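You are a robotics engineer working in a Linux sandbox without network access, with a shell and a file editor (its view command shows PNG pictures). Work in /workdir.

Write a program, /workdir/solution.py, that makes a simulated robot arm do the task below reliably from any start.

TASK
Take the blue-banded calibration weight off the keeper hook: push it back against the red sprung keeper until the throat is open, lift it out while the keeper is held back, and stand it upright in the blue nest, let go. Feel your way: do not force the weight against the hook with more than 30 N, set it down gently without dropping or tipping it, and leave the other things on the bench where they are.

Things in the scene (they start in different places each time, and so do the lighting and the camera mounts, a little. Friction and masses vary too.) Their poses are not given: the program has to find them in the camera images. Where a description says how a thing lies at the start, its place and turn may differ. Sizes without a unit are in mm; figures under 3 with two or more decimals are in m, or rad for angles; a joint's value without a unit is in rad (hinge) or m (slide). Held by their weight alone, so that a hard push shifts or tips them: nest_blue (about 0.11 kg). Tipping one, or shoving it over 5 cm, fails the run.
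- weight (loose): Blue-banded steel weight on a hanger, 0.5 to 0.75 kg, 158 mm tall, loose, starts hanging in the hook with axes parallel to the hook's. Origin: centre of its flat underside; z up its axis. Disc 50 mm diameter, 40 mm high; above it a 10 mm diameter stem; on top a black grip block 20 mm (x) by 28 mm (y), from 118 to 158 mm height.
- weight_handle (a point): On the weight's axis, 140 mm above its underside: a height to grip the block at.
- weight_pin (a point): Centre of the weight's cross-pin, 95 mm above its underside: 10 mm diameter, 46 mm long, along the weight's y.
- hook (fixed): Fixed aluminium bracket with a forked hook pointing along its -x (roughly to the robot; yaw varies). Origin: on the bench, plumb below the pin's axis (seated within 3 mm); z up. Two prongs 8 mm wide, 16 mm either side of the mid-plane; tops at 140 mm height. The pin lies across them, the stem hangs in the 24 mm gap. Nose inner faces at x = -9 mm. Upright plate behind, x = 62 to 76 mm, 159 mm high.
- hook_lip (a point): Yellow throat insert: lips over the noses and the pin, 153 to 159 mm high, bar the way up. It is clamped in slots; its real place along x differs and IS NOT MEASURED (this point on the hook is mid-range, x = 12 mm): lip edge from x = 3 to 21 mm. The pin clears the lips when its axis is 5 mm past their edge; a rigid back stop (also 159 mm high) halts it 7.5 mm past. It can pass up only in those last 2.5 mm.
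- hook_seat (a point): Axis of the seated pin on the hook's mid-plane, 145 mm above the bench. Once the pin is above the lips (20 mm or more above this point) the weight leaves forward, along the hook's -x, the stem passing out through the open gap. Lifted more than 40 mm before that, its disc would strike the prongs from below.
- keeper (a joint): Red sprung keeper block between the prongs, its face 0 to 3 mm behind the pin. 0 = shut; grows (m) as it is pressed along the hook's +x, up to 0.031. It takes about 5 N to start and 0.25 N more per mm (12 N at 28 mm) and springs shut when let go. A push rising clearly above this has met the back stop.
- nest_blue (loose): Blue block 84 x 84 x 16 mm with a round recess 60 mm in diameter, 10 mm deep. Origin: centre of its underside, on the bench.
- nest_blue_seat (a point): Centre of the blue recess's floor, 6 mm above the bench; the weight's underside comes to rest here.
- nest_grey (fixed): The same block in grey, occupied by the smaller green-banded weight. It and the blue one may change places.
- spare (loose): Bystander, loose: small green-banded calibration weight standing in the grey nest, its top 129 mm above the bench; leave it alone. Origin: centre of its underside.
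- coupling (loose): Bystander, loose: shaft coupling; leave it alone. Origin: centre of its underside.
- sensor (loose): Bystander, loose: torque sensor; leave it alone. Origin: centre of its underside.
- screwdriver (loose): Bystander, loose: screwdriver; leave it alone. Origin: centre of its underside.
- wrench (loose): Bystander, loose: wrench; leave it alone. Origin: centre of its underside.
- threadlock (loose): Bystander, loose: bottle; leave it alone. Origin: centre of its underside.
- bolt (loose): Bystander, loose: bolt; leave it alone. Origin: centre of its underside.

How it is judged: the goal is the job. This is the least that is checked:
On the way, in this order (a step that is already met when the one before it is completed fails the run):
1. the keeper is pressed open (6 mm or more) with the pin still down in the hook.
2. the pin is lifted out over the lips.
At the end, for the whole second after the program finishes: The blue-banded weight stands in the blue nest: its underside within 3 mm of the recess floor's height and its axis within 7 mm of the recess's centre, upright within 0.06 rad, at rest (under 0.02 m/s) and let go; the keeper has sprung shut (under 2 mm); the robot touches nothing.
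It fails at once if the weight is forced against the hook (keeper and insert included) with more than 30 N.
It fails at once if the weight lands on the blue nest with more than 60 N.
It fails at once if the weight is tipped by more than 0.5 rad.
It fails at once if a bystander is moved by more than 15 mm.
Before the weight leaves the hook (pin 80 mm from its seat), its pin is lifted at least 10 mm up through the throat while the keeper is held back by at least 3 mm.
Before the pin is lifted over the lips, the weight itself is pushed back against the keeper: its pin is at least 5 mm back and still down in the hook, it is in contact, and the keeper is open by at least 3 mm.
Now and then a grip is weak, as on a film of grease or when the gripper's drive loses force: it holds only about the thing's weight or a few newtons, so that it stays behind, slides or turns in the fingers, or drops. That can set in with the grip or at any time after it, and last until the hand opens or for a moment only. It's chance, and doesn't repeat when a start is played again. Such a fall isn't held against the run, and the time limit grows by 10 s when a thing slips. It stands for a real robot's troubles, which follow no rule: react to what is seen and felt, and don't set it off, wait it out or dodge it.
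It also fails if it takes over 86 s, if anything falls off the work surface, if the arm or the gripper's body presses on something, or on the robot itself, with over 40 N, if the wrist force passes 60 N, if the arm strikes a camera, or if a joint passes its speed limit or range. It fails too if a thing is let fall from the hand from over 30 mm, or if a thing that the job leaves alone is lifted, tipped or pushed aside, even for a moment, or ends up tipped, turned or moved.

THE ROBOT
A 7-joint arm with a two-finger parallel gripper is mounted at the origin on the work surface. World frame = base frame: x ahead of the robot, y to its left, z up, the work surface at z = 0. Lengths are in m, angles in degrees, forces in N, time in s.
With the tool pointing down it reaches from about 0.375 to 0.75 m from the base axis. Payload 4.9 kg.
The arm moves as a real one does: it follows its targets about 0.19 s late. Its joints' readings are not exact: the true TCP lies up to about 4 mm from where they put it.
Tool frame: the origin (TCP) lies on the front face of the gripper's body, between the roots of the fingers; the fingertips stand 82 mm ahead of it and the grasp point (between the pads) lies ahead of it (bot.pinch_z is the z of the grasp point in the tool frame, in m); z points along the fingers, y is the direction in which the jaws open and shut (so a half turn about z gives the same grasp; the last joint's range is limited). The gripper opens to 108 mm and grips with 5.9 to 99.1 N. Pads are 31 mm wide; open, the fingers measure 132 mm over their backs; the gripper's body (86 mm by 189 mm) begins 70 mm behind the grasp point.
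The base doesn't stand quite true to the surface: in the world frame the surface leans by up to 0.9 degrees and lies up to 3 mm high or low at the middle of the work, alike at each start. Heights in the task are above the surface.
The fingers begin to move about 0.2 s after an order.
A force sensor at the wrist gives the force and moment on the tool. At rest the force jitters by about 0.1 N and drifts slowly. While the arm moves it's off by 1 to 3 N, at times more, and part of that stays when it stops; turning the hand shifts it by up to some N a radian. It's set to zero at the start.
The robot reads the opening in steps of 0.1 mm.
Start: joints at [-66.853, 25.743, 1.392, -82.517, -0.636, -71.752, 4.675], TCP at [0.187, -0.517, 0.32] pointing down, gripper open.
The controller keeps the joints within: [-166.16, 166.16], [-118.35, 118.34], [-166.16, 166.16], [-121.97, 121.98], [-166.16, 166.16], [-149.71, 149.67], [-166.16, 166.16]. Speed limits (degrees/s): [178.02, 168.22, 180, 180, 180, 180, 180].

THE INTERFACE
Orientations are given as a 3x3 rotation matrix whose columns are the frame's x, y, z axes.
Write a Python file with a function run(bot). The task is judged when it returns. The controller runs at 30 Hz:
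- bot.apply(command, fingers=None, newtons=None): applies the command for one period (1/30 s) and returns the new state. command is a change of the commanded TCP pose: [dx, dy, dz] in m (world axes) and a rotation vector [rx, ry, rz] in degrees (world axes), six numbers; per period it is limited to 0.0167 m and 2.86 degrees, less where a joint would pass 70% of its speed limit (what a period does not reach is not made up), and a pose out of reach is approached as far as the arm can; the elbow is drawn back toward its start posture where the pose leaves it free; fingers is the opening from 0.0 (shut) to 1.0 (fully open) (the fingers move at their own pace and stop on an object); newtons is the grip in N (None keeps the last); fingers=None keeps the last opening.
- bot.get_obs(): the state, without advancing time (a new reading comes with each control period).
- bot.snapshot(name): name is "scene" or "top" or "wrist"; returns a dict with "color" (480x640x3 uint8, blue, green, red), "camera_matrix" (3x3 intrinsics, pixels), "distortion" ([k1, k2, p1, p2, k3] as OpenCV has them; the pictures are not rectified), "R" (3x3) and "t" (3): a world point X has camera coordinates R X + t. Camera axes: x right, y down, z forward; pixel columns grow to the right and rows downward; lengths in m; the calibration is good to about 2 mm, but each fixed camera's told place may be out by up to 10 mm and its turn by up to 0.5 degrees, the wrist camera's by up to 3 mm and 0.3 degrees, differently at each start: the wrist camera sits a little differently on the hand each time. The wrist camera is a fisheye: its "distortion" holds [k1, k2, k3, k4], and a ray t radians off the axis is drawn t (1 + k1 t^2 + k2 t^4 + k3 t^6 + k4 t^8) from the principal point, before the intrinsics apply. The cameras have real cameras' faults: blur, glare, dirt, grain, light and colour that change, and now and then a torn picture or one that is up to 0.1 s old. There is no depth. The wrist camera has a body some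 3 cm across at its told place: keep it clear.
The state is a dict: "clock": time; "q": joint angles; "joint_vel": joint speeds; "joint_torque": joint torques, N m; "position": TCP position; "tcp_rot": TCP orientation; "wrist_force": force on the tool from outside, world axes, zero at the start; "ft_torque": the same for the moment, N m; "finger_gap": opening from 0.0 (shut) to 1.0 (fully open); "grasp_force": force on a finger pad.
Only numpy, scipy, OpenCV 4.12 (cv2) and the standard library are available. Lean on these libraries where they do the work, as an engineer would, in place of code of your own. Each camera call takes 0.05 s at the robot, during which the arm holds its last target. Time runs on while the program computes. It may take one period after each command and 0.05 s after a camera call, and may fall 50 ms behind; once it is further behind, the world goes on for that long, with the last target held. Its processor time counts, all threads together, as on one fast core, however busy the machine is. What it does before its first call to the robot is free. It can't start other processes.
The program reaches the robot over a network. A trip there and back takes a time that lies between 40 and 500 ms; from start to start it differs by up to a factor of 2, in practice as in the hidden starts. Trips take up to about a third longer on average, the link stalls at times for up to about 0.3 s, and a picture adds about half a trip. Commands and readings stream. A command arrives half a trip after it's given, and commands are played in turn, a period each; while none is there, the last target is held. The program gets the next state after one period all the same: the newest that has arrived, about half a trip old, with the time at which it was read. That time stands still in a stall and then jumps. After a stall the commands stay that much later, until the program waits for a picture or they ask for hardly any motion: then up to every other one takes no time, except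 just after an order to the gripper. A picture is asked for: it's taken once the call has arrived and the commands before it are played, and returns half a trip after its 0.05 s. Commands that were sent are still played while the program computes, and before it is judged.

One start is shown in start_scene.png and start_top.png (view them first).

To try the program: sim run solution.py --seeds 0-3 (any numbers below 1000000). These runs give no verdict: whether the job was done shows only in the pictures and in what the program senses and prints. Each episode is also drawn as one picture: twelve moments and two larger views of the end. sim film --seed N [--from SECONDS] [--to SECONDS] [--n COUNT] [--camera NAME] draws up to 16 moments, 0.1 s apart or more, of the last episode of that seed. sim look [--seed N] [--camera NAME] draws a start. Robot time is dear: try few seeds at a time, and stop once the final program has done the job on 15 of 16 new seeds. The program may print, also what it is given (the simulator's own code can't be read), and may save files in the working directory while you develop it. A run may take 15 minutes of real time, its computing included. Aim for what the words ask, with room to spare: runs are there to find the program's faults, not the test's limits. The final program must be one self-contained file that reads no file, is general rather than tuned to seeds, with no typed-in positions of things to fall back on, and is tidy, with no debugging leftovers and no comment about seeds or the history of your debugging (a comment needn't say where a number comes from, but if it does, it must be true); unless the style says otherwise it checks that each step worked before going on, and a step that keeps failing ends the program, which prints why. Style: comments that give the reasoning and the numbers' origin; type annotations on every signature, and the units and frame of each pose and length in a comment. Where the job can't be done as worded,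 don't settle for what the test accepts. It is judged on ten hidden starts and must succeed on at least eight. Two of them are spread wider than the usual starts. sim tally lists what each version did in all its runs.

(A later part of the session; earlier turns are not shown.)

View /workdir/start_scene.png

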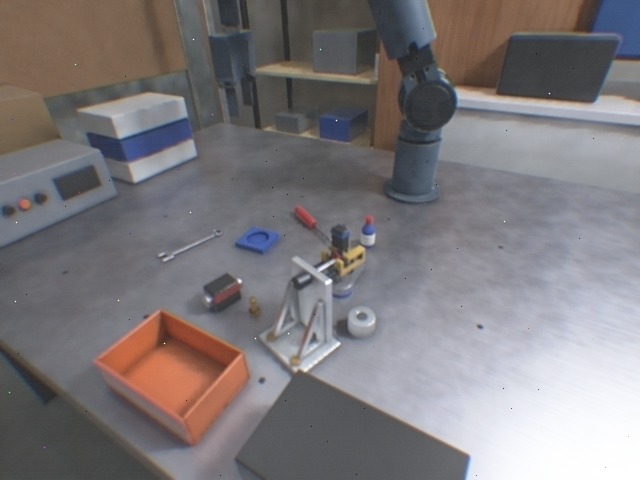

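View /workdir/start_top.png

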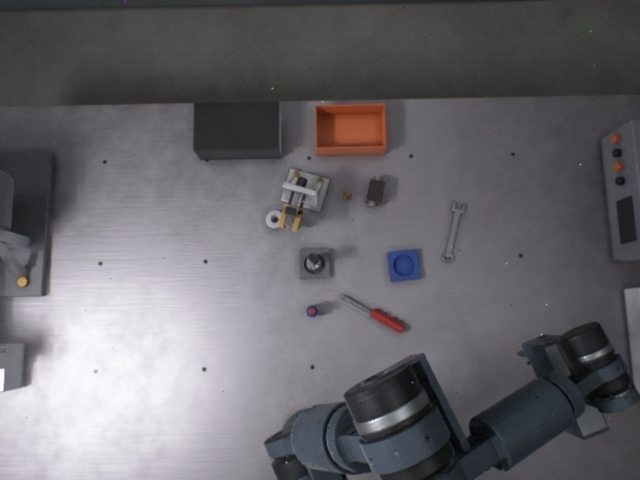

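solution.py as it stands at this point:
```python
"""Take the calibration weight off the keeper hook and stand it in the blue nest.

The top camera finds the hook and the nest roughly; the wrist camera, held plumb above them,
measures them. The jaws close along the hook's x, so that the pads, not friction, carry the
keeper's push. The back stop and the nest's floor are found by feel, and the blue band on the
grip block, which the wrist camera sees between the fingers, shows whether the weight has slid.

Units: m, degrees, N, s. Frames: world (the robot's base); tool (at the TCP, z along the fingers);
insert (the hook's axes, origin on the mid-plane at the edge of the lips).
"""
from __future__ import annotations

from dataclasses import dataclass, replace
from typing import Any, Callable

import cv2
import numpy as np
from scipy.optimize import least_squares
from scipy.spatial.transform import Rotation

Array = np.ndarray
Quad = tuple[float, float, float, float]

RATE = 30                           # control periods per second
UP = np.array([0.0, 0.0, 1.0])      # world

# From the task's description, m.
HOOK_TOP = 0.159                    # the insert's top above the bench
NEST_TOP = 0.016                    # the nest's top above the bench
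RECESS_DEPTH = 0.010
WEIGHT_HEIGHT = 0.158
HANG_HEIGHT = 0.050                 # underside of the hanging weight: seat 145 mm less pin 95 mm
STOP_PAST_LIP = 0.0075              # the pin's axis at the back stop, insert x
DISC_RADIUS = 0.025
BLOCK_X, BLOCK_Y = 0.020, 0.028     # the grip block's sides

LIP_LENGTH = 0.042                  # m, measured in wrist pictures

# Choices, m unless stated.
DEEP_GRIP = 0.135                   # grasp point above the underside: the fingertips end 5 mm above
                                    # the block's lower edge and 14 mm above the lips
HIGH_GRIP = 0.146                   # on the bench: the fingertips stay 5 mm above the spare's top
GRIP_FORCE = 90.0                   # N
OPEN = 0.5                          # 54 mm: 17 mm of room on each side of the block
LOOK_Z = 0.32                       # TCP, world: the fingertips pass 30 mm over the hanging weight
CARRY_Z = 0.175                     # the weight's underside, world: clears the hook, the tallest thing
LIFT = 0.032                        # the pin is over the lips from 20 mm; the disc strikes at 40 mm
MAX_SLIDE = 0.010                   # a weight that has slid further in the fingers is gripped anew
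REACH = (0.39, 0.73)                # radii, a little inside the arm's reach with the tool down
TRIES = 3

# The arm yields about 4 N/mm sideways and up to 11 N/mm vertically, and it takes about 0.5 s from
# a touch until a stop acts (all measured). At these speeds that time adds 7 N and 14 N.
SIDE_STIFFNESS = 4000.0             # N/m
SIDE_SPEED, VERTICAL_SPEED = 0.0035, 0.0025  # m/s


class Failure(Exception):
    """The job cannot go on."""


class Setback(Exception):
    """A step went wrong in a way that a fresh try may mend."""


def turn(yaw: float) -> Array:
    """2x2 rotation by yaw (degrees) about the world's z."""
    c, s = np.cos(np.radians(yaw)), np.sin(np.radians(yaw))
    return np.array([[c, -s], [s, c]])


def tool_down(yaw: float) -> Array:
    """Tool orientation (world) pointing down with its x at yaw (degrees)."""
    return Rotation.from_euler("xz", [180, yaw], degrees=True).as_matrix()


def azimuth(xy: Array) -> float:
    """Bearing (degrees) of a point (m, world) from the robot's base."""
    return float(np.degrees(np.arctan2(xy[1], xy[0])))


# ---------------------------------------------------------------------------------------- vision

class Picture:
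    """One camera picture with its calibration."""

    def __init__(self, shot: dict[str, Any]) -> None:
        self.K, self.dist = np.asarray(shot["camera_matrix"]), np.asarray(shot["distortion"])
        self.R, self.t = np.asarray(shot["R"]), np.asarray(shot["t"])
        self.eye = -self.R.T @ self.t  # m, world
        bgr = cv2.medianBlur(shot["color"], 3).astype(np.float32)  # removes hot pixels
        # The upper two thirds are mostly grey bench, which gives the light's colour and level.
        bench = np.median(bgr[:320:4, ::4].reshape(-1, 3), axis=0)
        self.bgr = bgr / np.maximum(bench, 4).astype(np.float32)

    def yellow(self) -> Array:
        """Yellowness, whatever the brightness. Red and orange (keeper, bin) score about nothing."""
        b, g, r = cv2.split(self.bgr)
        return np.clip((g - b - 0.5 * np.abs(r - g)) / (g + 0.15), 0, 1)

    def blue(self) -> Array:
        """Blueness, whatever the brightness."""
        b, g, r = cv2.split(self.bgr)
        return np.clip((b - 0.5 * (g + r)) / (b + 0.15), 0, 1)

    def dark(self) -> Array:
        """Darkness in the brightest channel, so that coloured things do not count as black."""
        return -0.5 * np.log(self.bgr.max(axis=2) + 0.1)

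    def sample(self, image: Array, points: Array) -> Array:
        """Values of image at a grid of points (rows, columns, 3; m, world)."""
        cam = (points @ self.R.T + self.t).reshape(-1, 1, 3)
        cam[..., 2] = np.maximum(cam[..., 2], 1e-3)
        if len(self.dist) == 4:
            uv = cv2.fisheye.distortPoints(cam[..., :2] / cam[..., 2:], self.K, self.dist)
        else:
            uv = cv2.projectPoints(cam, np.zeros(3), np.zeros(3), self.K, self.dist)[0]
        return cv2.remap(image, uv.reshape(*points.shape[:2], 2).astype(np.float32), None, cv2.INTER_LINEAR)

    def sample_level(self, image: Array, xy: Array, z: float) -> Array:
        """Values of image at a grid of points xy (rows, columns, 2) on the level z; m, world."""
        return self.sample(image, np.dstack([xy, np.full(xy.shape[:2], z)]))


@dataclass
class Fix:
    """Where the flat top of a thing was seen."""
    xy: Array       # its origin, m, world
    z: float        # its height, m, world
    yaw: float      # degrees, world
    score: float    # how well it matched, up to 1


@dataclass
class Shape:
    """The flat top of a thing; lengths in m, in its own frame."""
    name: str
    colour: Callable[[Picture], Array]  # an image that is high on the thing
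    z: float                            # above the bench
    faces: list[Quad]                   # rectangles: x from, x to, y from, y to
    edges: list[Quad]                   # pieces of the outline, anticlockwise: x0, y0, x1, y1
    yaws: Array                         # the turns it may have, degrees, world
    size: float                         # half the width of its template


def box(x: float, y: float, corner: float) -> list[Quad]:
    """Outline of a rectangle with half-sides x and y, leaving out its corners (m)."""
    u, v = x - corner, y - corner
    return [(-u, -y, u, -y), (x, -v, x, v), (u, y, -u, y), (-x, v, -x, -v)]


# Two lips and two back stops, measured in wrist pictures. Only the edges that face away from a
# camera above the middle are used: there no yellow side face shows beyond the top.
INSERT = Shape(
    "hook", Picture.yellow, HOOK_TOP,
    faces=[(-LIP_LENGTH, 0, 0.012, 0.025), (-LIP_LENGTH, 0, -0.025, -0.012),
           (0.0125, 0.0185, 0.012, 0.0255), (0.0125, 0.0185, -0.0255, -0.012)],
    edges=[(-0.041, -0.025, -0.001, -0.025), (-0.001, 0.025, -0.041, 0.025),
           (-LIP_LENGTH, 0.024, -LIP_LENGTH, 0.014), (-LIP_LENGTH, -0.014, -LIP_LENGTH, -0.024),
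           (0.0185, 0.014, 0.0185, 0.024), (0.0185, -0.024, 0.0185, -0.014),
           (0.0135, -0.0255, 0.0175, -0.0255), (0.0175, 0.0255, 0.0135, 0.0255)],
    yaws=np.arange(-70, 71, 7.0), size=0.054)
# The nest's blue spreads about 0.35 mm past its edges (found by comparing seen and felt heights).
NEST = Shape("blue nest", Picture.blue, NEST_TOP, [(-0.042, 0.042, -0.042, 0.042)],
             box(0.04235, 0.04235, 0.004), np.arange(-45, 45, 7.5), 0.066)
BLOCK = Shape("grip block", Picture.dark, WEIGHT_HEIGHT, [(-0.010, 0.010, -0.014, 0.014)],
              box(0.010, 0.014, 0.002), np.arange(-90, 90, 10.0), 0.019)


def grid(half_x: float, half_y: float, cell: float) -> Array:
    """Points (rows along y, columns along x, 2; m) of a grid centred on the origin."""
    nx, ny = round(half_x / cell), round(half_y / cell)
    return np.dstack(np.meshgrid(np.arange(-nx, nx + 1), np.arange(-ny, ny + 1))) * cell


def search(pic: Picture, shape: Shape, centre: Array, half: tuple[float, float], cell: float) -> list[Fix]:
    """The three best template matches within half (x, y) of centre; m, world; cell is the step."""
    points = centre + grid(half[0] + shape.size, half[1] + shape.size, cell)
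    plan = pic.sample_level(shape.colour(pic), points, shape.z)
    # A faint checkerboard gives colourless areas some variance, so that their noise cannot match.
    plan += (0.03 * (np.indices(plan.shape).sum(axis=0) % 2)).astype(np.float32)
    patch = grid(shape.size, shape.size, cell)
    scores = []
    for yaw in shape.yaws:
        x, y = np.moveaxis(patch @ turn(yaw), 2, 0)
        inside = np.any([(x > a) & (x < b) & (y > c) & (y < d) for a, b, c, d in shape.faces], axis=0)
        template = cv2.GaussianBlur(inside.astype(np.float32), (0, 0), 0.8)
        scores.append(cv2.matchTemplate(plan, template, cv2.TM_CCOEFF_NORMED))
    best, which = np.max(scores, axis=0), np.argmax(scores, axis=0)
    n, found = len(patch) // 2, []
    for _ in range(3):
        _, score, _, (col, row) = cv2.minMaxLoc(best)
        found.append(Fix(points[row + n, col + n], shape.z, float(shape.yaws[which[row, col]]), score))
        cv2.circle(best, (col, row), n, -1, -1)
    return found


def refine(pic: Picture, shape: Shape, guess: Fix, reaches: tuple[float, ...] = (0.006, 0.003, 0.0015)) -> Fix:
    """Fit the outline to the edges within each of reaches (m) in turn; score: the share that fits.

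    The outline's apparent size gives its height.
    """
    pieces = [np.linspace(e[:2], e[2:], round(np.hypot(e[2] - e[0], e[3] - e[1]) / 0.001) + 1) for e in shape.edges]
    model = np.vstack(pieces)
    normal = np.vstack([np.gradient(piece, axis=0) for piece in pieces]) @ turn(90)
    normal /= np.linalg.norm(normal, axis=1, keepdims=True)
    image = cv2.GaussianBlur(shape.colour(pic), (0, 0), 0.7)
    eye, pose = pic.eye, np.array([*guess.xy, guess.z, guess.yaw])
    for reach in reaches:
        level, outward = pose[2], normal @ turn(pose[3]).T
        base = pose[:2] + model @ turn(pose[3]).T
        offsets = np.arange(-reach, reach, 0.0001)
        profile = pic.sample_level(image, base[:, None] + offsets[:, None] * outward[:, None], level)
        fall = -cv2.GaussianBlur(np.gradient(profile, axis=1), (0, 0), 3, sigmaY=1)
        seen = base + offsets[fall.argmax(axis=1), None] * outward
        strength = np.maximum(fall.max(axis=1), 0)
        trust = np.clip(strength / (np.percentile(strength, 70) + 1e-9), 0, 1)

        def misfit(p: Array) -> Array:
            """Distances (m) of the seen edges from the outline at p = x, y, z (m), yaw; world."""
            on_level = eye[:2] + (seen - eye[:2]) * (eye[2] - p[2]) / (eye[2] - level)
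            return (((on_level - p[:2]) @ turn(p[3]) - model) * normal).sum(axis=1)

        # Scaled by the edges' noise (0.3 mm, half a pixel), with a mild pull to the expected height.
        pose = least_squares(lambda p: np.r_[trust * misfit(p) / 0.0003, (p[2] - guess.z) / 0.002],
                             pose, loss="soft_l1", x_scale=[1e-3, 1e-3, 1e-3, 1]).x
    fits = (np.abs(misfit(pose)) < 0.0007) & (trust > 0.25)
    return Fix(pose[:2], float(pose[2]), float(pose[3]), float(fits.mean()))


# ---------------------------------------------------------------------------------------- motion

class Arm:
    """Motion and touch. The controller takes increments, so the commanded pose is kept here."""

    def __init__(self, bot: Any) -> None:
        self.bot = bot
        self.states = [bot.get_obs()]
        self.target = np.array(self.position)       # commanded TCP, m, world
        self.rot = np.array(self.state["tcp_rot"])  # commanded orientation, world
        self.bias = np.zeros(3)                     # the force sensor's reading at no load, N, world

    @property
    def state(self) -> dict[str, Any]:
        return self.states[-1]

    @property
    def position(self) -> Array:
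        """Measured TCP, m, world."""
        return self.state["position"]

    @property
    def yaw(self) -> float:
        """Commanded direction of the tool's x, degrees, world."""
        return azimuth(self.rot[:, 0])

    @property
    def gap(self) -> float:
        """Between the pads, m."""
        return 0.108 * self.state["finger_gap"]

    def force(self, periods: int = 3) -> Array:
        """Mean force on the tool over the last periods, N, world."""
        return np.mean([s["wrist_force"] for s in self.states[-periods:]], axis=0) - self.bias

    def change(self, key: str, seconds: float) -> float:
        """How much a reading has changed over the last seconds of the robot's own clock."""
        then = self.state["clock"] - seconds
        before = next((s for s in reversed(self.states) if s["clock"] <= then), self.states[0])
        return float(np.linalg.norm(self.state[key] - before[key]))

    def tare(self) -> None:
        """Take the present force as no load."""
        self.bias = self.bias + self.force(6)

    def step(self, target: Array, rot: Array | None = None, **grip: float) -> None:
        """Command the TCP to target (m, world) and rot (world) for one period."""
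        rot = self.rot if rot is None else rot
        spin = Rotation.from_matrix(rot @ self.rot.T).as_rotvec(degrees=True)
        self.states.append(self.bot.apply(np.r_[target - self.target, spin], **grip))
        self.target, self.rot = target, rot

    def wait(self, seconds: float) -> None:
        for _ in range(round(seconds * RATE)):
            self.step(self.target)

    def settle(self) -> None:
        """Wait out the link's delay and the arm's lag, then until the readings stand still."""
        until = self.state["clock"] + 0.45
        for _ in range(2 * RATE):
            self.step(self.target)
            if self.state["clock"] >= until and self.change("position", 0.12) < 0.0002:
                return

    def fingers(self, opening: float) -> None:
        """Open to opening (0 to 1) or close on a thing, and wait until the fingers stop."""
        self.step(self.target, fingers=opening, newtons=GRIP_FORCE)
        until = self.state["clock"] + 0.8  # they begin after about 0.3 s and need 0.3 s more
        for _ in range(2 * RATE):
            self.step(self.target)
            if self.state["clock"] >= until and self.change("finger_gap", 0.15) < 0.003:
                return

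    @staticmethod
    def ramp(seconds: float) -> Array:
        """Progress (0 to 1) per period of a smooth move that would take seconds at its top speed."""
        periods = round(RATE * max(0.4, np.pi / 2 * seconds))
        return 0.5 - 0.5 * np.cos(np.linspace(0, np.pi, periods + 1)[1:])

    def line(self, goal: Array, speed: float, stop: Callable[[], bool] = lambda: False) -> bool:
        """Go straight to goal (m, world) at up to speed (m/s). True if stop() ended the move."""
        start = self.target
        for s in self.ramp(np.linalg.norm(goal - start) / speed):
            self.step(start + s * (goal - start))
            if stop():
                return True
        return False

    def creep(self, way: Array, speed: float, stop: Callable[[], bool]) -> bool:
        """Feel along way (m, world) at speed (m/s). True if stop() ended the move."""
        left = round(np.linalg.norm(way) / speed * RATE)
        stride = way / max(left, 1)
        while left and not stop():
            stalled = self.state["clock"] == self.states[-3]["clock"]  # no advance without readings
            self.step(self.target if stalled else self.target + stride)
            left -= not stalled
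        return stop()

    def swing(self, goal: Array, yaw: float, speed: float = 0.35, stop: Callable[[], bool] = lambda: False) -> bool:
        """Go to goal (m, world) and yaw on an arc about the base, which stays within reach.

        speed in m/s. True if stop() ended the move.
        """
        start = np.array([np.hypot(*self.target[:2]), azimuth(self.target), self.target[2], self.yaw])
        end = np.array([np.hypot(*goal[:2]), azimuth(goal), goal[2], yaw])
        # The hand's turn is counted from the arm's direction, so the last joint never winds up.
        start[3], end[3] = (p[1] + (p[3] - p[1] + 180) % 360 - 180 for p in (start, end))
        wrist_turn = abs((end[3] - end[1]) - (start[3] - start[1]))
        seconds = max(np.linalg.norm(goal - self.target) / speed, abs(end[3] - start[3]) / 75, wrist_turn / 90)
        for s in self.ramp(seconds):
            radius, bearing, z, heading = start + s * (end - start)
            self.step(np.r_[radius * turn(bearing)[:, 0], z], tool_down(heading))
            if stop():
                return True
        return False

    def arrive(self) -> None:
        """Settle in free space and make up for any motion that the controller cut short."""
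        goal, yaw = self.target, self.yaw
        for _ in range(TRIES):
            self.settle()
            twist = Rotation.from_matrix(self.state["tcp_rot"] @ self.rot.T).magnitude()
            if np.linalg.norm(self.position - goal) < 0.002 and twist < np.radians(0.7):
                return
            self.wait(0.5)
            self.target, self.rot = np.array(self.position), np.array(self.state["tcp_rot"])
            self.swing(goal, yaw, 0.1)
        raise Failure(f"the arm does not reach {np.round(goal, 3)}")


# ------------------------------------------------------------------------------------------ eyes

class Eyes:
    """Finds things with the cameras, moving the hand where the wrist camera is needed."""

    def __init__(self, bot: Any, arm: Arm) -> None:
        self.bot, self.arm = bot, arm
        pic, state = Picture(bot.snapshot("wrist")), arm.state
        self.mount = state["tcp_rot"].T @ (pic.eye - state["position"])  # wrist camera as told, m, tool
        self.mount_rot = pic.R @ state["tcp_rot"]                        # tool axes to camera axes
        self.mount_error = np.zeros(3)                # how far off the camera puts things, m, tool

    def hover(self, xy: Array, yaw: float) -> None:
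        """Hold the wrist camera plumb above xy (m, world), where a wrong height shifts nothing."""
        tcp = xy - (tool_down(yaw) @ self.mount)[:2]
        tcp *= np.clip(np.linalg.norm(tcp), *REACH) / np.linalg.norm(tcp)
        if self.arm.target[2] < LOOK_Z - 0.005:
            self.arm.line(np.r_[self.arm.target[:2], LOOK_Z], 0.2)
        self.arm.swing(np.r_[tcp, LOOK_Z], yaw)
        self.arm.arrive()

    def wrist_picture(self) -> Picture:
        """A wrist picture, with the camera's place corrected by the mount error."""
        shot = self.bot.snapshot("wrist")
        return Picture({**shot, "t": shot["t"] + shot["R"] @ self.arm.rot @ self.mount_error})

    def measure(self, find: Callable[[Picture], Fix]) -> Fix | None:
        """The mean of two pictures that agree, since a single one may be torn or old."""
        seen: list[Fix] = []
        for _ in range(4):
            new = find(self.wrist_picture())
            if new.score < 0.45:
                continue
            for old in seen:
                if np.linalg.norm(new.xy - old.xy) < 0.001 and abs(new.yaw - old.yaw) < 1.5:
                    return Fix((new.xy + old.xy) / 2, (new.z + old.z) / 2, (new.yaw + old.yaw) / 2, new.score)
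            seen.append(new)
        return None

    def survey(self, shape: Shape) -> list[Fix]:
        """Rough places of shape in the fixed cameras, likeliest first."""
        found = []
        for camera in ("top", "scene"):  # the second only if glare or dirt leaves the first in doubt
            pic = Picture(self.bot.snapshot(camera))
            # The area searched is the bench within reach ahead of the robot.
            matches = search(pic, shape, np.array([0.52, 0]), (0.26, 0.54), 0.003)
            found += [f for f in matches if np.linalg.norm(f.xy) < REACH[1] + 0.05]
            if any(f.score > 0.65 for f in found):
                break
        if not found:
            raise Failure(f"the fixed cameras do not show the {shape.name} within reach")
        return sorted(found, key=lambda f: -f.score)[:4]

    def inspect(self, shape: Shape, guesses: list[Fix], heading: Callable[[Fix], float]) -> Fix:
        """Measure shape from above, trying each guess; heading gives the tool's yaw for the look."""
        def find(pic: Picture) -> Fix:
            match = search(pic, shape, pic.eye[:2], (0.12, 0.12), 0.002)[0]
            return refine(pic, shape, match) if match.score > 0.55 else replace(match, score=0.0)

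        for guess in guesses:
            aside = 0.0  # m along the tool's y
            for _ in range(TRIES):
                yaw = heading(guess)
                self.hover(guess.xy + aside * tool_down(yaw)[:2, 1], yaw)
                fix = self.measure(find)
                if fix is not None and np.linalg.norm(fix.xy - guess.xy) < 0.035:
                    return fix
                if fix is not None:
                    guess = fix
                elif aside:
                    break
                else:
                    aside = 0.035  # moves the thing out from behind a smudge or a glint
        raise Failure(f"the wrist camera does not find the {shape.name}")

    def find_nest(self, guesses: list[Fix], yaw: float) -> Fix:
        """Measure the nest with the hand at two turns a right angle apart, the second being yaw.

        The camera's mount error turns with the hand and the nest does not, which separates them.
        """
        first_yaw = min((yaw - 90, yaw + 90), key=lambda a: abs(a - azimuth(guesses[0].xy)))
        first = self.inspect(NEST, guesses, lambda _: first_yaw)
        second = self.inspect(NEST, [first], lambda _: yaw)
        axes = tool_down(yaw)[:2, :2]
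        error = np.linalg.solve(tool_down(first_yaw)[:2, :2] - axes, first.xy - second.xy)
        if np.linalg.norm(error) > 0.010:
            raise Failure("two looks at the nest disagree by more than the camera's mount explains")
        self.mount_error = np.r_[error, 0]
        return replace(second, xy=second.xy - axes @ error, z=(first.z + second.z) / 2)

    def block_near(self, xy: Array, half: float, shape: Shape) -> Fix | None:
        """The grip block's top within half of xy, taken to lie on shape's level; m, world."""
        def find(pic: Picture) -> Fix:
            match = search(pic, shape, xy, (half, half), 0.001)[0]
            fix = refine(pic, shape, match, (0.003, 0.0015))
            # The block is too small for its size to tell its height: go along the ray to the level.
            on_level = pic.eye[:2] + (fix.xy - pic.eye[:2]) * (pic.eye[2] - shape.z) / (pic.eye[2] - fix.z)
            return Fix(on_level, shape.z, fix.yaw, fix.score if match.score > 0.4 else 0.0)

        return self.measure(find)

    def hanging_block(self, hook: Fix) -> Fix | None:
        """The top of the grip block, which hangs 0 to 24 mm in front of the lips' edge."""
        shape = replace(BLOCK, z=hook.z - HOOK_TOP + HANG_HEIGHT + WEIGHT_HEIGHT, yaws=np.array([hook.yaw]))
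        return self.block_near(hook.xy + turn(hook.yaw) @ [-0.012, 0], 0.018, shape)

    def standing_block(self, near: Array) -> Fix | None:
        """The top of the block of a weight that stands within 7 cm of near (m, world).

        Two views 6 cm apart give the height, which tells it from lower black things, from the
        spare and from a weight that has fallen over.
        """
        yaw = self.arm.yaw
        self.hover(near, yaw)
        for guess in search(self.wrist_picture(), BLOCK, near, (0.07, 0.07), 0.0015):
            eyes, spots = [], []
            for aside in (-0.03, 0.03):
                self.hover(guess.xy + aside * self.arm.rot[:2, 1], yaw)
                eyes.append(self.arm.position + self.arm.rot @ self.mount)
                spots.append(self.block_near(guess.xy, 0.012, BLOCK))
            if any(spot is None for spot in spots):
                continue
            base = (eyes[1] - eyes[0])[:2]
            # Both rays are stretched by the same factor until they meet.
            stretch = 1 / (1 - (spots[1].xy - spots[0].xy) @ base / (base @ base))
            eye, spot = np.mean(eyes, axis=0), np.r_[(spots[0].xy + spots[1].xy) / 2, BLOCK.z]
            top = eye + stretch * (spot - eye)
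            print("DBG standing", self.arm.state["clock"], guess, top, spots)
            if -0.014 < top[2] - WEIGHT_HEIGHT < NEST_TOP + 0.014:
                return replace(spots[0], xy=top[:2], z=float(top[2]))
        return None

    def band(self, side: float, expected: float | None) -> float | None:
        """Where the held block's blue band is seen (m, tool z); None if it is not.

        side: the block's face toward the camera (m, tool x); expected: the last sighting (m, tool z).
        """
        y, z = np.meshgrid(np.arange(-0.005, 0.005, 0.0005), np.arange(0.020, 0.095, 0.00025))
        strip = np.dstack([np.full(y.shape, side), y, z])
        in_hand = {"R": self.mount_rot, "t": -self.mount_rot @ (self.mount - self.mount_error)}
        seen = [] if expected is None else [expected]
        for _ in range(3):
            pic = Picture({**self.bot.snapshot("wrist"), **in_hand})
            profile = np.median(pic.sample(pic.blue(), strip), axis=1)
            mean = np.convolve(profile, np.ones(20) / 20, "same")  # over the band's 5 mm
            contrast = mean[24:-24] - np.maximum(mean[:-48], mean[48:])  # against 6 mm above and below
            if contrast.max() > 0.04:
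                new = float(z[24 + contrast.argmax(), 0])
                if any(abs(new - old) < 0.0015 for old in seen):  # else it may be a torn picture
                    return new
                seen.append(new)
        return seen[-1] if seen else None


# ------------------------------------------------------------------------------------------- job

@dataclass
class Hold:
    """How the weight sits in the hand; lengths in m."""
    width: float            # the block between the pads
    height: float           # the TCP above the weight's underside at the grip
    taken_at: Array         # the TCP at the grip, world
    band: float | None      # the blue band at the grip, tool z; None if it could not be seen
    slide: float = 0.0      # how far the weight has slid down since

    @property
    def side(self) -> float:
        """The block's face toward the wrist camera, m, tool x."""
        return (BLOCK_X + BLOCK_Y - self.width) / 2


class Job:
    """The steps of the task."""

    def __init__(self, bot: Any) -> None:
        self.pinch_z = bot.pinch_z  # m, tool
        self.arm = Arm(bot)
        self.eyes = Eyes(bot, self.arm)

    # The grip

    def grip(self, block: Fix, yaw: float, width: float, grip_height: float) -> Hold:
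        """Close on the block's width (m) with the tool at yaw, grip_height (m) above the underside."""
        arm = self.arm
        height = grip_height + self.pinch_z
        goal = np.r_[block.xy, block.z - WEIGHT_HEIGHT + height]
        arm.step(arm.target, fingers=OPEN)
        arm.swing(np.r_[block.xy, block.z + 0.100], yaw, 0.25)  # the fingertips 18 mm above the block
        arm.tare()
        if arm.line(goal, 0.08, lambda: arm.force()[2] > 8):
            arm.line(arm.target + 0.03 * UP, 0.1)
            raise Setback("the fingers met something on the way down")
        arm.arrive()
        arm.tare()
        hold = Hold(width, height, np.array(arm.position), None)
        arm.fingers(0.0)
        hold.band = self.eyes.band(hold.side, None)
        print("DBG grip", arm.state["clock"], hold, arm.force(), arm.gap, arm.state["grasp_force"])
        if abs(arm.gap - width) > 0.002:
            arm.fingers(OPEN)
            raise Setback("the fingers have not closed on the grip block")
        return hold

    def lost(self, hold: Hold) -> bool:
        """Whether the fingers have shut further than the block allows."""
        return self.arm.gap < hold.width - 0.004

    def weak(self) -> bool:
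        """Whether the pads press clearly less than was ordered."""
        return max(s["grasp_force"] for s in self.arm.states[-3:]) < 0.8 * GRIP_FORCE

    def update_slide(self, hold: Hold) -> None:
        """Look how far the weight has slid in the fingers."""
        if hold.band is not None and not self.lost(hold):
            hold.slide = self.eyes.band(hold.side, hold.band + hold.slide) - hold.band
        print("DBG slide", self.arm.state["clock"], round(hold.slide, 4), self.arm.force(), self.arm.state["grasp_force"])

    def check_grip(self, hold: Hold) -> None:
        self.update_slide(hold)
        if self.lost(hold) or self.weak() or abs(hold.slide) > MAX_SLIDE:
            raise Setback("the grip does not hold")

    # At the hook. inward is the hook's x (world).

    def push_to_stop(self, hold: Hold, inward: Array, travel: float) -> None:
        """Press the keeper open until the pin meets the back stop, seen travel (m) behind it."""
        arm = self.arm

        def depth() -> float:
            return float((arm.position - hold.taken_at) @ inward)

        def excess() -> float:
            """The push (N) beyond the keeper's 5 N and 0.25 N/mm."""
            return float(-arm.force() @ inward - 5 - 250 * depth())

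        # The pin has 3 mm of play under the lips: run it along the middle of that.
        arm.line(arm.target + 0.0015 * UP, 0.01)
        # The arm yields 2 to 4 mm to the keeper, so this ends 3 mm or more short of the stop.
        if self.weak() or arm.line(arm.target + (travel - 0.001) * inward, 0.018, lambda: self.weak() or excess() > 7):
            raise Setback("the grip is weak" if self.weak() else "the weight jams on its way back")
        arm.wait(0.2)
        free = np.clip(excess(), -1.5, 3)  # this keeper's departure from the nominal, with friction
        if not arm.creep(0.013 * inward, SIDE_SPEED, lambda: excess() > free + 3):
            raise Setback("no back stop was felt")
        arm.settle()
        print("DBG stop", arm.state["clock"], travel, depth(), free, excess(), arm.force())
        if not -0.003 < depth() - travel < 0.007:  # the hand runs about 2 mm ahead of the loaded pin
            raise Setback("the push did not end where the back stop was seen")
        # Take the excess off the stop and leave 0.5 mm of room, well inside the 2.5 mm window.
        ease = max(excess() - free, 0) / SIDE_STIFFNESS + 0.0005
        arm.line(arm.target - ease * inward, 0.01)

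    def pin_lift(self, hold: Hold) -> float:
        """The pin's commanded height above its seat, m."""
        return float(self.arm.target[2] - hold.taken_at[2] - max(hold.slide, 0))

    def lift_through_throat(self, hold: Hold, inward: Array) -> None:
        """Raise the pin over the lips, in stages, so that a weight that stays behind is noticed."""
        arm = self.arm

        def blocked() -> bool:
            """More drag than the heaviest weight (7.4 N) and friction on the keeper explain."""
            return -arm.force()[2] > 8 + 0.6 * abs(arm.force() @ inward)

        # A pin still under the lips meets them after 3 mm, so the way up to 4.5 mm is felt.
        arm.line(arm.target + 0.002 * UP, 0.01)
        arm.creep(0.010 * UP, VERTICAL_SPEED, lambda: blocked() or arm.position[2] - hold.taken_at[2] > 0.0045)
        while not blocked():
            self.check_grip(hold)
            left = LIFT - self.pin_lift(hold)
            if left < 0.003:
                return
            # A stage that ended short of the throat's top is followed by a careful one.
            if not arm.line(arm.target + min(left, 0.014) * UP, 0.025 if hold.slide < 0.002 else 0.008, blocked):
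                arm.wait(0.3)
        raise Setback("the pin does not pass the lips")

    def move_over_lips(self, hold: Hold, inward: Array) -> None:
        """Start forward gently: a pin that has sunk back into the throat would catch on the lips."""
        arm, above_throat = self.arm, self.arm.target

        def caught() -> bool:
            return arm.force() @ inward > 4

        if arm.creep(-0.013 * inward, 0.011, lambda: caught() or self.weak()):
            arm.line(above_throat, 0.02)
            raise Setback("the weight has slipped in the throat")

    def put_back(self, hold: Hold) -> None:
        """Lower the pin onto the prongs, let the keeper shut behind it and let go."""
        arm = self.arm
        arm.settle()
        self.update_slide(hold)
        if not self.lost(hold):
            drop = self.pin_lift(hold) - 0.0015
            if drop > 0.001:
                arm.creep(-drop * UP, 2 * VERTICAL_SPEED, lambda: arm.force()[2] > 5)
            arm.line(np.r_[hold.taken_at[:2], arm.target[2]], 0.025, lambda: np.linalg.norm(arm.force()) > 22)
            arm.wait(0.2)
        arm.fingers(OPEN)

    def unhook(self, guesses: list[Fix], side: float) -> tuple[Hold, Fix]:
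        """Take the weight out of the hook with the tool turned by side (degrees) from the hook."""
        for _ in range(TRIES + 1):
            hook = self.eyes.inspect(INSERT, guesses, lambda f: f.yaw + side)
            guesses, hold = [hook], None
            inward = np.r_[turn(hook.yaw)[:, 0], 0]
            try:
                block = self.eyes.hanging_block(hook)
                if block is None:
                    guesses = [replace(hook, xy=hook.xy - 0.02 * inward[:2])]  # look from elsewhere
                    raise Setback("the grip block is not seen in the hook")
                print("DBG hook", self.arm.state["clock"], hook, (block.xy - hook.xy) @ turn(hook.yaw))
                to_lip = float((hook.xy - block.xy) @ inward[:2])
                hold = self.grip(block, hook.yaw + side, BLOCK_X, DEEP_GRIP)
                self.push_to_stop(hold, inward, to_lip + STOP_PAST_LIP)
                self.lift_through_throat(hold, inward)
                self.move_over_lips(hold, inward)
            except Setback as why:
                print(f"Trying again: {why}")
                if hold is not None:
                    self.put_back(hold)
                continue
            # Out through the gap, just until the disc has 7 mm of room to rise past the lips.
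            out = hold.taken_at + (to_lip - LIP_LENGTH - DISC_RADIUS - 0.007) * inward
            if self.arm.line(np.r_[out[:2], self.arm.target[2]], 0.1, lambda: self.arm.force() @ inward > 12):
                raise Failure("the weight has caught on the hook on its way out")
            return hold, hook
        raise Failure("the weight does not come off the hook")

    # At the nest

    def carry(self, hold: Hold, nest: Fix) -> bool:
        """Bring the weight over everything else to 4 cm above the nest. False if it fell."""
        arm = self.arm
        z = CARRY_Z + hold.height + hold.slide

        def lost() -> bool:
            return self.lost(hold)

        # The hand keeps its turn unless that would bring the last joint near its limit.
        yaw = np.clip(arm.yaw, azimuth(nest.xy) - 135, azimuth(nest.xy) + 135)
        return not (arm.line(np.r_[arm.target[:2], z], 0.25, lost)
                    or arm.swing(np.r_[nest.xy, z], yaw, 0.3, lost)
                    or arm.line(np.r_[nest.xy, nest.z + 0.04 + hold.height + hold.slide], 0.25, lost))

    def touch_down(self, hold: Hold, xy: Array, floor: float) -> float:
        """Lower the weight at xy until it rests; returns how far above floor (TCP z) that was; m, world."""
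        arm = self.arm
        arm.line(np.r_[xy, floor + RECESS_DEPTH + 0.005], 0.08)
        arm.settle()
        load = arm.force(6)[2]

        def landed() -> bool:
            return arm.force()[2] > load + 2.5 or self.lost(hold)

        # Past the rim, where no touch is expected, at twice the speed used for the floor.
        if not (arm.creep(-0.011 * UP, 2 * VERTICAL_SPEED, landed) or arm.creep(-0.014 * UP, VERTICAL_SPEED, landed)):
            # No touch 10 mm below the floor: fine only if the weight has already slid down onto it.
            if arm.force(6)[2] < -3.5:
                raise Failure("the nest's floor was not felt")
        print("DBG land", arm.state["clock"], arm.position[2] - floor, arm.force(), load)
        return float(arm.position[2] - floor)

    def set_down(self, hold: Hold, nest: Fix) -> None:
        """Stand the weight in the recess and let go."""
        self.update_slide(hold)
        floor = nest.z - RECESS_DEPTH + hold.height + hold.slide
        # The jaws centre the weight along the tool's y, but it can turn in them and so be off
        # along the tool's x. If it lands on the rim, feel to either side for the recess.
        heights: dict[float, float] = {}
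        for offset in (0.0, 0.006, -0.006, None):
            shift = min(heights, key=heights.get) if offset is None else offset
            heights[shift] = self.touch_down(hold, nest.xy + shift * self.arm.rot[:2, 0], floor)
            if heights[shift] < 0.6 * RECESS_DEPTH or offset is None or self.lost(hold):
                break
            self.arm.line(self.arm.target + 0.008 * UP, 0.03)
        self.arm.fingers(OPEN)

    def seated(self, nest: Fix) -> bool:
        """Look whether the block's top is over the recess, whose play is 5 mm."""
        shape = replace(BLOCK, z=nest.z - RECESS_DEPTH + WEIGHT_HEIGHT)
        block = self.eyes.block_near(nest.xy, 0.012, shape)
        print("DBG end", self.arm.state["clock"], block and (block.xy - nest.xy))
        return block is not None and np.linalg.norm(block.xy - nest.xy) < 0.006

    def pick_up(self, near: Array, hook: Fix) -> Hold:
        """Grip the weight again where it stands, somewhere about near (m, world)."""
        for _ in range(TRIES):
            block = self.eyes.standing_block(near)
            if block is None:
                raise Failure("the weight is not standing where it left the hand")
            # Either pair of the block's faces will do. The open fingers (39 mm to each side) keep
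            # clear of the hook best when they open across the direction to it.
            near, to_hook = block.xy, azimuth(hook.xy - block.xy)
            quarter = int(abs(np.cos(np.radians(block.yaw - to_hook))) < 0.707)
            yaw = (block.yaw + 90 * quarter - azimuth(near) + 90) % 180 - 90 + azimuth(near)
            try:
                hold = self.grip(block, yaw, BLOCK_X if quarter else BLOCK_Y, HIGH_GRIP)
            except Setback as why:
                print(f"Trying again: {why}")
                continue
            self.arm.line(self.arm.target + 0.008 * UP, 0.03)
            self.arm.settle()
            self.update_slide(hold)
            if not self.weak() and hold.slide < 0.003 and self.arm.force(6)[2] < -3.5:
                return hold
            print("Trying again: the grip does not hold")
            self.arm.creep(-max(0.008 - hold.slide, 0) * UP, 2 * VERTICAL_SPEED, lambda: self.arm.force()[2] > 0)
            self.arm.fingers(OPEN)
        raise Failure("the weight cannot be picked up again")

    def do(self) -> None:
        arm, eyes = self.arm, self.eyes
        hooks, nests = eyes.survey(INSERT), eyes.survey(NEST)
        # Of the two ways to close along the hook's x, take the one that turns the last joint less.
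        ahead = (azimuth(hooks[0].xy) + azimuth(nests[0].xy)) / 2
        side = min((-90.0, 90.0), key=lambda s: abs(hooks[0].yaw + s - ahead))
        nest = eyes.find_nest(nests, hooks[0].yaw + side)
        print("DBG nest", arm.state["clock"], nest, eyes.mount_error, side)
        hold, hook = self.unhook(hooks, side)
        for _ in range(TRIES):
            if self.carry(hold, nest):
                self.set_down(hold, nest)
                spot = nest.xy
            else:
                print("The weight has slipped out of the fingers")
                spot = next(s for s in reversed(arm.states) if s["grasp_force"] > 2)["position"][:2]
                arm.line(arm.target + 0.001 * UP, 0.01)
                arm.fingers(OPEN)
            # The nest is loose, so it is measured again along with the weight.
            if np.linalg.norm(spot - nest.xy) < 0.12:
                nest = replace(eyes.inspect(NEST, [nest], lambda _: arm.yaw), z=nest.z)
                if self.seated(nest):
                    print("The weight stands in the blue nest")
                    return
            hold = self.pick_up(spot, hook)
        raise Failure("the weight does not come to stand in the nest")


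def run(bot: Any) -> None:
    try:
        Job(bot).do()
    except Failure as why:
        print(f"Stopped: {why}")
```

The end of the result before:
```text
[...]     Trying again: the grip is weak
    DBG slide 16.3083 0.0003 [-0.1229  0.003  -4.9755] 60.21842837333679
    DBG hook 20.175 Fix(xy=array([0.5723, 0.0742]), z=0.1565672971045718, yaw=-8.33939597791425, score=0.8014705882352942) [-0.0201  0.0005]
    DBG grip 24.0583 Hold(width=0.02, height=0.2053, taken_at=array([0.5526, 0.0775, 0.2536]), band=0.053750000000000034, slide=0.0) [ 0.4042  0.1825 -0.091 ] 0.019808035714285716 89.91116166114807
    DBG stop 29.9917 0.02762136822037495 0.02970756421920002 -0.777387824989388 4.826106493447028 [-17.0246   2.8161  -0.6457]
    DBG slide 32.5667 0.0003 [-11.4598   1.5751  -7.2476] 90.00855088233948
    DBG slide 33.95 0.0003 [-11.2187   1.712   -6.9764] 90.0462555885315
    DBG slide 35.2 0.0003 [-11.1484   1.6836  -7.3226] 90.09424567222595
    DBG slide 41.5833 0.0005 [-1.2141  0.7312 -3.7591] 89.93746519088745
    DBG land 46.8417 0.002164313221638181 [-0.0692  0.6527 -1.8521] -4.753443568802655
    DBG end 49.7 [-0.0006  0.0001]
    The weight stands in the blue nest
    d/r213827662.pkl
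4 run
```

```bash
cd /workdir; cat > t3.py <<'E'
from solution import *
import pickle,glob
np.set_printoptions(precision=1,suppress=True)
def lb(p):
    b,g,r=cv2.split(p.bgr);return b-.5*(g+r)
def ly(p):
    b,g,r=cv2.split(p.bgr);return g-b-.5*np.abs(r-g)
N0=replace(NEST,edges=box(.042,.042,.004))
R=[]
for f in sorted(glob.glob('d/r*.pkl'))[1:]:
    S,L=pickle.load(open(f,'rb'))
    held=[i for i,l in enumerate(L) if l['grasp_force']>50]
    st=[i for i in held if L[i-1]['grasp_force']<=50][-1]
    dz=L[held[-1]]['position'][2]-L[st]['position'][2]
    out={}
    for s in S[1:]:
        if s['name']!='wrist' or s['obs']['clock']>L[st]['clock']-2 or s['obs']['finger_gap']<.4:continue
        p=Picture(s)
        for sh,alt in((N0,lb),(INSERT,ly)):
            m=search(p,sh,p.eye[:2],(.03,.03),.002)[0]
            if m.score>.65:
                a=refine(p,sh,m);b=refine(p,replace(sh,colour=alt),m)
                out.setdefault(sh.name,[]).append([a.z,b.z,a.score,b.score])
    n,h=np.mean(out['blue nest'],0),np.mean(out['hook'],0)
    e=[(dz-((n[i]-.01)-(hz-.109)))*1e3 for i in (0,1) for hz in (h[0],h[1],.159)];R.append(e)
    print(f,n[:2]*1e3,h[:2]*1e3,n[2:]*100,h[2:]*100,np.array(e),L[held[-1]]['position'][:2]*1e3,L[st]['position'][:2]*1e3,round(dz*1e3+44,1))
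print(np.mean(R,0),np.std(R,0))
E
python3 t3.py
```

```text
d/r213534755.pkl [12.2  7.2] [155.9 156.3] [86.8 92.2] [78.1 79.2] [-3.6 -3.2 -0.5  1.4  1.8  4.5] [ 552.7 -323. ] [470.6 166.8] -4.3
d/r213534870.pkl [17.4 10.7] [158.4 156.7] [96.8 98.6] [86.2 96.9] [-4.1 -5.8 -3.5  2.5  0.9  3.1] [ 488.8 -186.4] [564.1 111.4] -2.1
d/r213535862.pkl [17.1 11.4] [160.1 159.9] [96.3 96.2] [86.  87.5] [-3.5 -3.7 -4.6  2.1  1.9  1.1] [ 602.3 -215.2] [475.3 158.7] -3.5
d/r213564221.pkl [16.2 11.1] [156.7 156.9] [97.2 97.2] [83.1 88.2] [-6.8 -6.6 -4.4 -1.7 -1.5  0.7] [ 516.3 -340.9] [603.8 216.4] -4.2
d/r213817919.pkl [13.5  9.8] [159.9 159. ] [99.4 99.9] [75.7 84. ] [-0.1 -1.  -1.   3.7  2.8  2.8] [ 599.4 -327.8] [485.9  36.8] -3.5
d/r213818477.pkl [16.4 13.1] [158.7 159.1] [100.   98.4] [78.5 95.4] [-3.6 -3.2 -3.3 -0.3  0.1 -0. ] [ 629.4 -125.6] [586.8 236.5] -2.9
d/r213822809.pkl [13.2  9.3] [157.3 157.8] [97.9 99.4] [82.  79.6] [-4.1 -3.5 -2.3 -0.1  0.4  1.6] [ 437.4 -315.8] [477.4 340.4] -5.1
d/r213827662.pkl [11.   6.6] [156.1 156.1] [88.5 93.9] [76.5 78.4] [-2.8 -2.8  0.1  1.6  1.6  4.4] [ 601.1 -376.2] [579.6  73.4] -4.9
[-3.6 -3.7 -2.4  1.1  1.   2.3] [1.7 1.6 1.7 1.6 1.2 1.6]
```

```bash
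cd /workdir; python3 - <<'E'
s=open('solution.py').read()
def rep(a,b):
    global s
    assert s.count(a)==1,a
    s=s.replace(a,b)
rep('''        """Yellowness, whatever the brightness. Red and orange (keeper, bin) score about nothing."""
        b, g, r = cv2.split(self.bgr)
        return np.clip((g - b - 0.5 * np.abs(r - g)) / (g + 0.15), 0, 1)

    def blue(self) -> Array:
        """Blueness, whatever the brightness."""
        b, g, r = cv2.split(self.bgr)
        return np.clip((b - 0.5 * (g + r)) / (b + 0.15), 0, 1)
''','''        """The amount of yellow. Red and orange (keeper, bin) score about nothing."""
        b, g, r = cv2.split(self.bgr)
        return g - b - 0.5 * np.abs(r - g)

    def blue(self) -> Array:
        """The amount of blue."""
        b, g, r = cv2.split(self.bgr)
        return b - 0.5 * (g + r)

    def yellowness(self) -> Array:
        """Yellow as a share of the brightness: the same in light and shade."""
        return np.clip(self.yellow() / (self.bgr[..., 1] + 0.15), 0, 1)

    def blueness(self) -> Array:
        """Blue as a share of the brightness: the same in light and shade."""
        return np.clip(self.blue() / (self.bgr[..., 0] + 0.15), 0, 1)
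''')
rep('''    colour: Callable[[Picture], Array]  # an image that is high on the thing
''','''    colour: Callable[[Picture], Array]  # an image that is high on the thing, for finding it
    tint: Callable[[Picture], Array]    # the same for its edges; a linear one keeps them in place
''')
rep('"hook", Picture.yellow, HOOK_TOP','"hook", Picture.yellowness, Picture.yellow, HOOK_TOP')
rep('''# The nest's blue spreads about 0.35 mm past its edges (found by comparing seen and felt heights).
NEST = Shape("blue nest", Picture.blue, NEST_TOP,''','''NEST = Shape("blue nest", Picture.blueness, Picture.blue, NEST_TOP,''')
rep('0.04235, 0.04235','0.042, 0.042')
rep('"grip block", Picture.dark,','"grip block", Picture.dark, Picture.dark,')
rep('cv2.GaussianBlur(shape.colour(pic), (0, 0), 0.7)','cv2.GaussianBlur(shape.tint(pic), (0, 0), 0.7)')
rep('pic.sample(pic.blue(), strip)','pic.sample(pic.blueness(), strip)')
rep('''        arm.fingers(0.0)
        hold.band = self.eyes.band(hold.side, None)
        print("DBG grip", arm.state["clock"], hold, arm.force(), arm.gap, arm.state["grasp_force"])
        if abs(arm.gap - width) > 0.002:
            arm.fingers(OPEN)
            raise Setback("the fingers have not closed on the grip block")
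        return hold
''','''        for _ in range(TRIES):
            arm.fingers(0.0)
            hold.band = self.eyes.band(hold.side, None)
            arm.wait(0.1)
            print("DBG grip", arm.state["clock"], hold, arm.force(), arm.gap, arm.state["grasp_force"])
            on_block = abs(arm.gap - width) < 0.002
            if on_block and not self.weak():
                return hold
            arm.fingers(OPEN)
            if not on_block:
                raise Setback("the fingers have not closed on the grip block")
            print("Closing again: the grip is weak")
        raise Setback("the grip stays weak")
''')
rep('''        if self.weak() or arm.line(arm.target + (travel - 0.001) * inward, 0.018, lambda: self.weak() or excess() > 7):
''','''        if arm.line(arm.target + (travel - 0.001) * inward, 0.018, lambda: self.weak() or excess() > 7):
''')
rep('''        if not arm.creep(0.013 * inward, SIDE_SPEED, lambda: excess() > free + 3):
            raise Setback("no back stop was felt")
''','''        if not arm.creep(0.013 * inward, SIDE_SPEED, lambda: self.weak() or excess() > free + 3):
            raise Setback("no back stop was felt")
        if self.weak():
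            raise Setback("the grip is weak")
''')
rep('''            self.arm.line(self.arm.target + 0.008 * UP, 0.03)
        self.arm.fingers(OPEN)
''','''            # The next try starts 3 mm over a rim that would be there had this been the floor.
            start = max(start, floor + heights[shift] + RECESS_DEPTH + 0.003)
            self.arm.line(np.r_[self.arm.target[:2], start], 0.05)
        self.arm.fingers(OPEN)
''')
rep('''        heights: dict[float, float] = {}
''','''        heights: dict[float, float] = {}
        start = floor + RECESS_DEPTH + 0.006
''')
rep('''self.touch_down(hold, nest.xy + shift * self.arm.rot[:2, 0], floor)''','''self.touch_down(hold, np.r_[nest.xy + shift * self.arm.rot[:2, 0], start], floor)''')
rep('''    def touch_down(self, hold: Hold, xy: Array, floor: float) -> float:
        """Lower the weight at xy until it rests; returns how far above floor (TCP z) that was; m, world."""
        arm = self.arm
        arm.line(np.r_[xy, floor + RECESS_DEPTH + 0.005], 0.08)
''','''    def touch_down(self, hold: Hold, start: Array, floor: float) -> float:
        """Lower the weight from start until it rests; returns how far above floor that was.

        start and floor are the TCP's place and expected final height, m, world.
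        """
        arm = self.arm
        arm.line(start, 0.08)
''')
rep('''        # Past the rim, where no touch is expected, at twice the speed used for the floor.
        if not (arm.creep(-0.011 * UP, 2 * VERTICAL_SPEED, landed) or arm.creep(-0.014 * UP, VERTICAL_SPEED, landed)):
''','''        # Down to 4 mm over the floor no touch is expected, so that part goes twice as fast.
        if not (arm.creep((floor + 0.004 - start[2]) * UP, 2 * VERTICAL_SPEED, landed)
                or arm.creep(-0.014 * UP, VERTICAL_SPEED, landed)):
''')
open('solution.py','w').write(s)
E
cat > inj.py <<'E'

# fault injection (development only)
_F={'on':None}
_apply=_Rec.apply
def _ap(s,c,fingers=None,newtons=None):
    if fingers is not None and fingers>0.3:_F['mask']=False
    f=_F['on']
    if f:
        f['n']-=1
        if f['n']==0:
            print('INJECT',f['kind'],s.b.get_obs()['clock'])
            if f['kind']=='drop':fingers=.23
            else:newtons=5.9;_F['mask']=True
        if f['n']==-6 and f['kind']=='drop':fingers=0.
    o=_apply(s,c,fingers,newtons)
    return dict(o,grasp_force=90.) if _F.get('mask') else o
_Rec.apply=_ap
def inject(name,n,kind):
    orig=getattr(Job,name);done=[]
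    def w(self,*a):
        if not done:done.append(1);_F['on']={'n':n,'kind':kind}
        return orig(self,*a)
    setattr(Job,name,w)
E
(cat solution.py rec.py inj.py; echo "inject('carry',45,'drop')") > dev.py; sim run dev.py --seeds 27
(cat solution.py rec.py inj.py; echo "inject('lift_through_throat',40,'weak')") > dev.py; sim run dev.py --seeds 24
```

```text
seed 27: ran (59.12 s, 0.17 s of it while the program computed)
  peaks (forces smoothed over 0.04 s; joint_speed as a share of its limit): {'wrist_N': 17.68, 'joint_speed': 0.42}
  printed:
    DBG nest 6.8833 Fix(xy=array([ 0.6071, -0.127 ]), z=0.009405150478717273, yaw=12.323319593913922, score=0.948051948051948) [-0.0007  0.0026  0.    ] 90.0
    DBG hook 10.2083 Fix(xy=array([0.4443, 0.261 ]), z=0.15789941322183207, yaw=-8.318142670617679, score=0.9191176470588235) [-0.0079  0.001 ]
    DBG grip 14.9917 Hold(width=0.02, height=0.2053, taken_at=array([0.4366, 0.263 , 0.2546]), band=0.055750000000000036, slide=0.0) [ 1.0641  0.4785 -0.7274] 0.019808035714285716 89.99616980552673
    DBG stop 19.5083 0.015434452736838586 0.017825722808261148 -0.26953103192126715 6.222566433534537 [-15.4453   2.7382  -3.8859]
    DBG slide 21.825 0.0 [-9.2884  1.7575 -9.1037] 90.02965807914734
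    DBG slide 23.2 0.0003 [-8.705   1.5156 -8.8057] 90.04993200302124
    DBG slide 24.425 0.0003 [-8.8362  1.6239 -8.3973] 90.0705885887146
    INJECT drop 28.3917
    The weight has slipped out of the fingers
    DBG standing 36.5167 Fix(xy=array([0.5223, 0.2472]), z=0.158, yaw=-20.0, score=0.80686354637146) [0.5272 0.2492 0.1546] [Fix(xy=array([0.5268, 0.2491]), z=0.158, yaw=79.9092761326887, score=0.75), Fix(xy=array([0.5275, 0.2491]), z=0.158, yaw=82.23863650878994, score=0.7619047619047619)]
    DBG grip 42.375 Hold(width=0.02, height=0.2163, taken_at=array([0.5285, 0.2486, 0.213 ]), band=None, slide=0.0) [ 1.4657  1.4506 -9.1269] 0.02551741071428571 89.75274905562401
    Trying again: the fingers have not closed on the grip block
    Stopped: the weight is not standing where it left the hand
    d/r213944588.pkl
seed 27 drawn, picture: /workdir/pics/film_12_27.png
1 run
seed 24: ran (62.32 s, 0.16 s of it while the program computed)
  peaks (forces smoothed over 0.04 s; joint_speed as a share of its limit): {'wrist_N': 18.42, 'joint_speed': 0.46}
  printed:
    DBG nest 7.1333 Fix(xy=array([0.49  , 0.0299]), z=0.012729122031064992, yaw=15.278219851120005, score=0.987012987012987) [ 0.0016 -0.0034  0.    ] 90.0
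    DBG hook 9.6083 Fix(xy=array([0.4713, 0.2296]), z=0.15687158705663812, yaw=0.23824415094525703, score=0.7720588235294118) [-0.0166  0.0007]
    DBG grip 13.975 Hold(width=0.02, height=0.2053, taken_at=array([0.4545, 0.2299, 0.2535]), band=0.054000000000000034, slide=0.0) [-0.2421  0.1776  0.5758] 0.019808035714285716 89.8293936252594
    DBG stop 19.05 0.024063127688877257 0.02608968602415366 -0.6137003900771996 4.791276390017438 [-16.3147   0.218   -1.3973]
    INJECT weak 20.7417
    DBG slide 21.0333 0.0045 [-8.4665 -0.3676 -1.0794] 90.0
    DBG slide 24.6083 0.0173 [-6.9281  0.2199 -8.408 ] 90.0
    Trying again: the grip does not hold
    DBG slide 25.075 0.0173 [-6.8077  0.3324 -8.7506] 90.0
    DBG hook 30.1167 Fix(xy=array([0.4712, 0.2296]), z=0.15648497385638735, yaw=0.56106956660005, score=0.8014705882352942) [-0.0171  0.0001]
    DBG grip 34.5833 Hold(width=0.02, height=0.2053, taken_at=array([0.4541, 0.2295, 0.2536]), band=0.054500000000000035, slide=0.0) [-0.501  -0.0926  1.4469] 0.019808035714285716 89.84083771705627
    DBG stop 39.6833 0.0246378811804147 0.026403142142316222 -0.9599073691842284 4.668116271786919 [-16.2709   0.1272  -1.3158]
    DBG slide 42.15 0.0003 [-10.5914  -0.4022  -8.3512] 89.90493535995483
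    DBG slide 43.5333 0.0003 [-10.4753  -0.1077  -8.2988] 89.94598388671875
    DBG slide 44.775 0.0003 [-10.4397   0.1268  -8.3239] 89.98479969101027
    DBG slide 49.7917 0.0005 [ 0.2422 -0.267  -4.3753] 89.83803391456604
    DBG land 57.0167 -0.0008340086280767822 [-0.6853 -0.023  -1.1792] -5.583868254055383
    DBG end 60.1167 [ 0.0004 -0.0049]
    The weight stands in the blue nest
    d/r214010041.pkl
seed 24 drawn, picture: /workdir/pics/film_13_24.png
1 run
```

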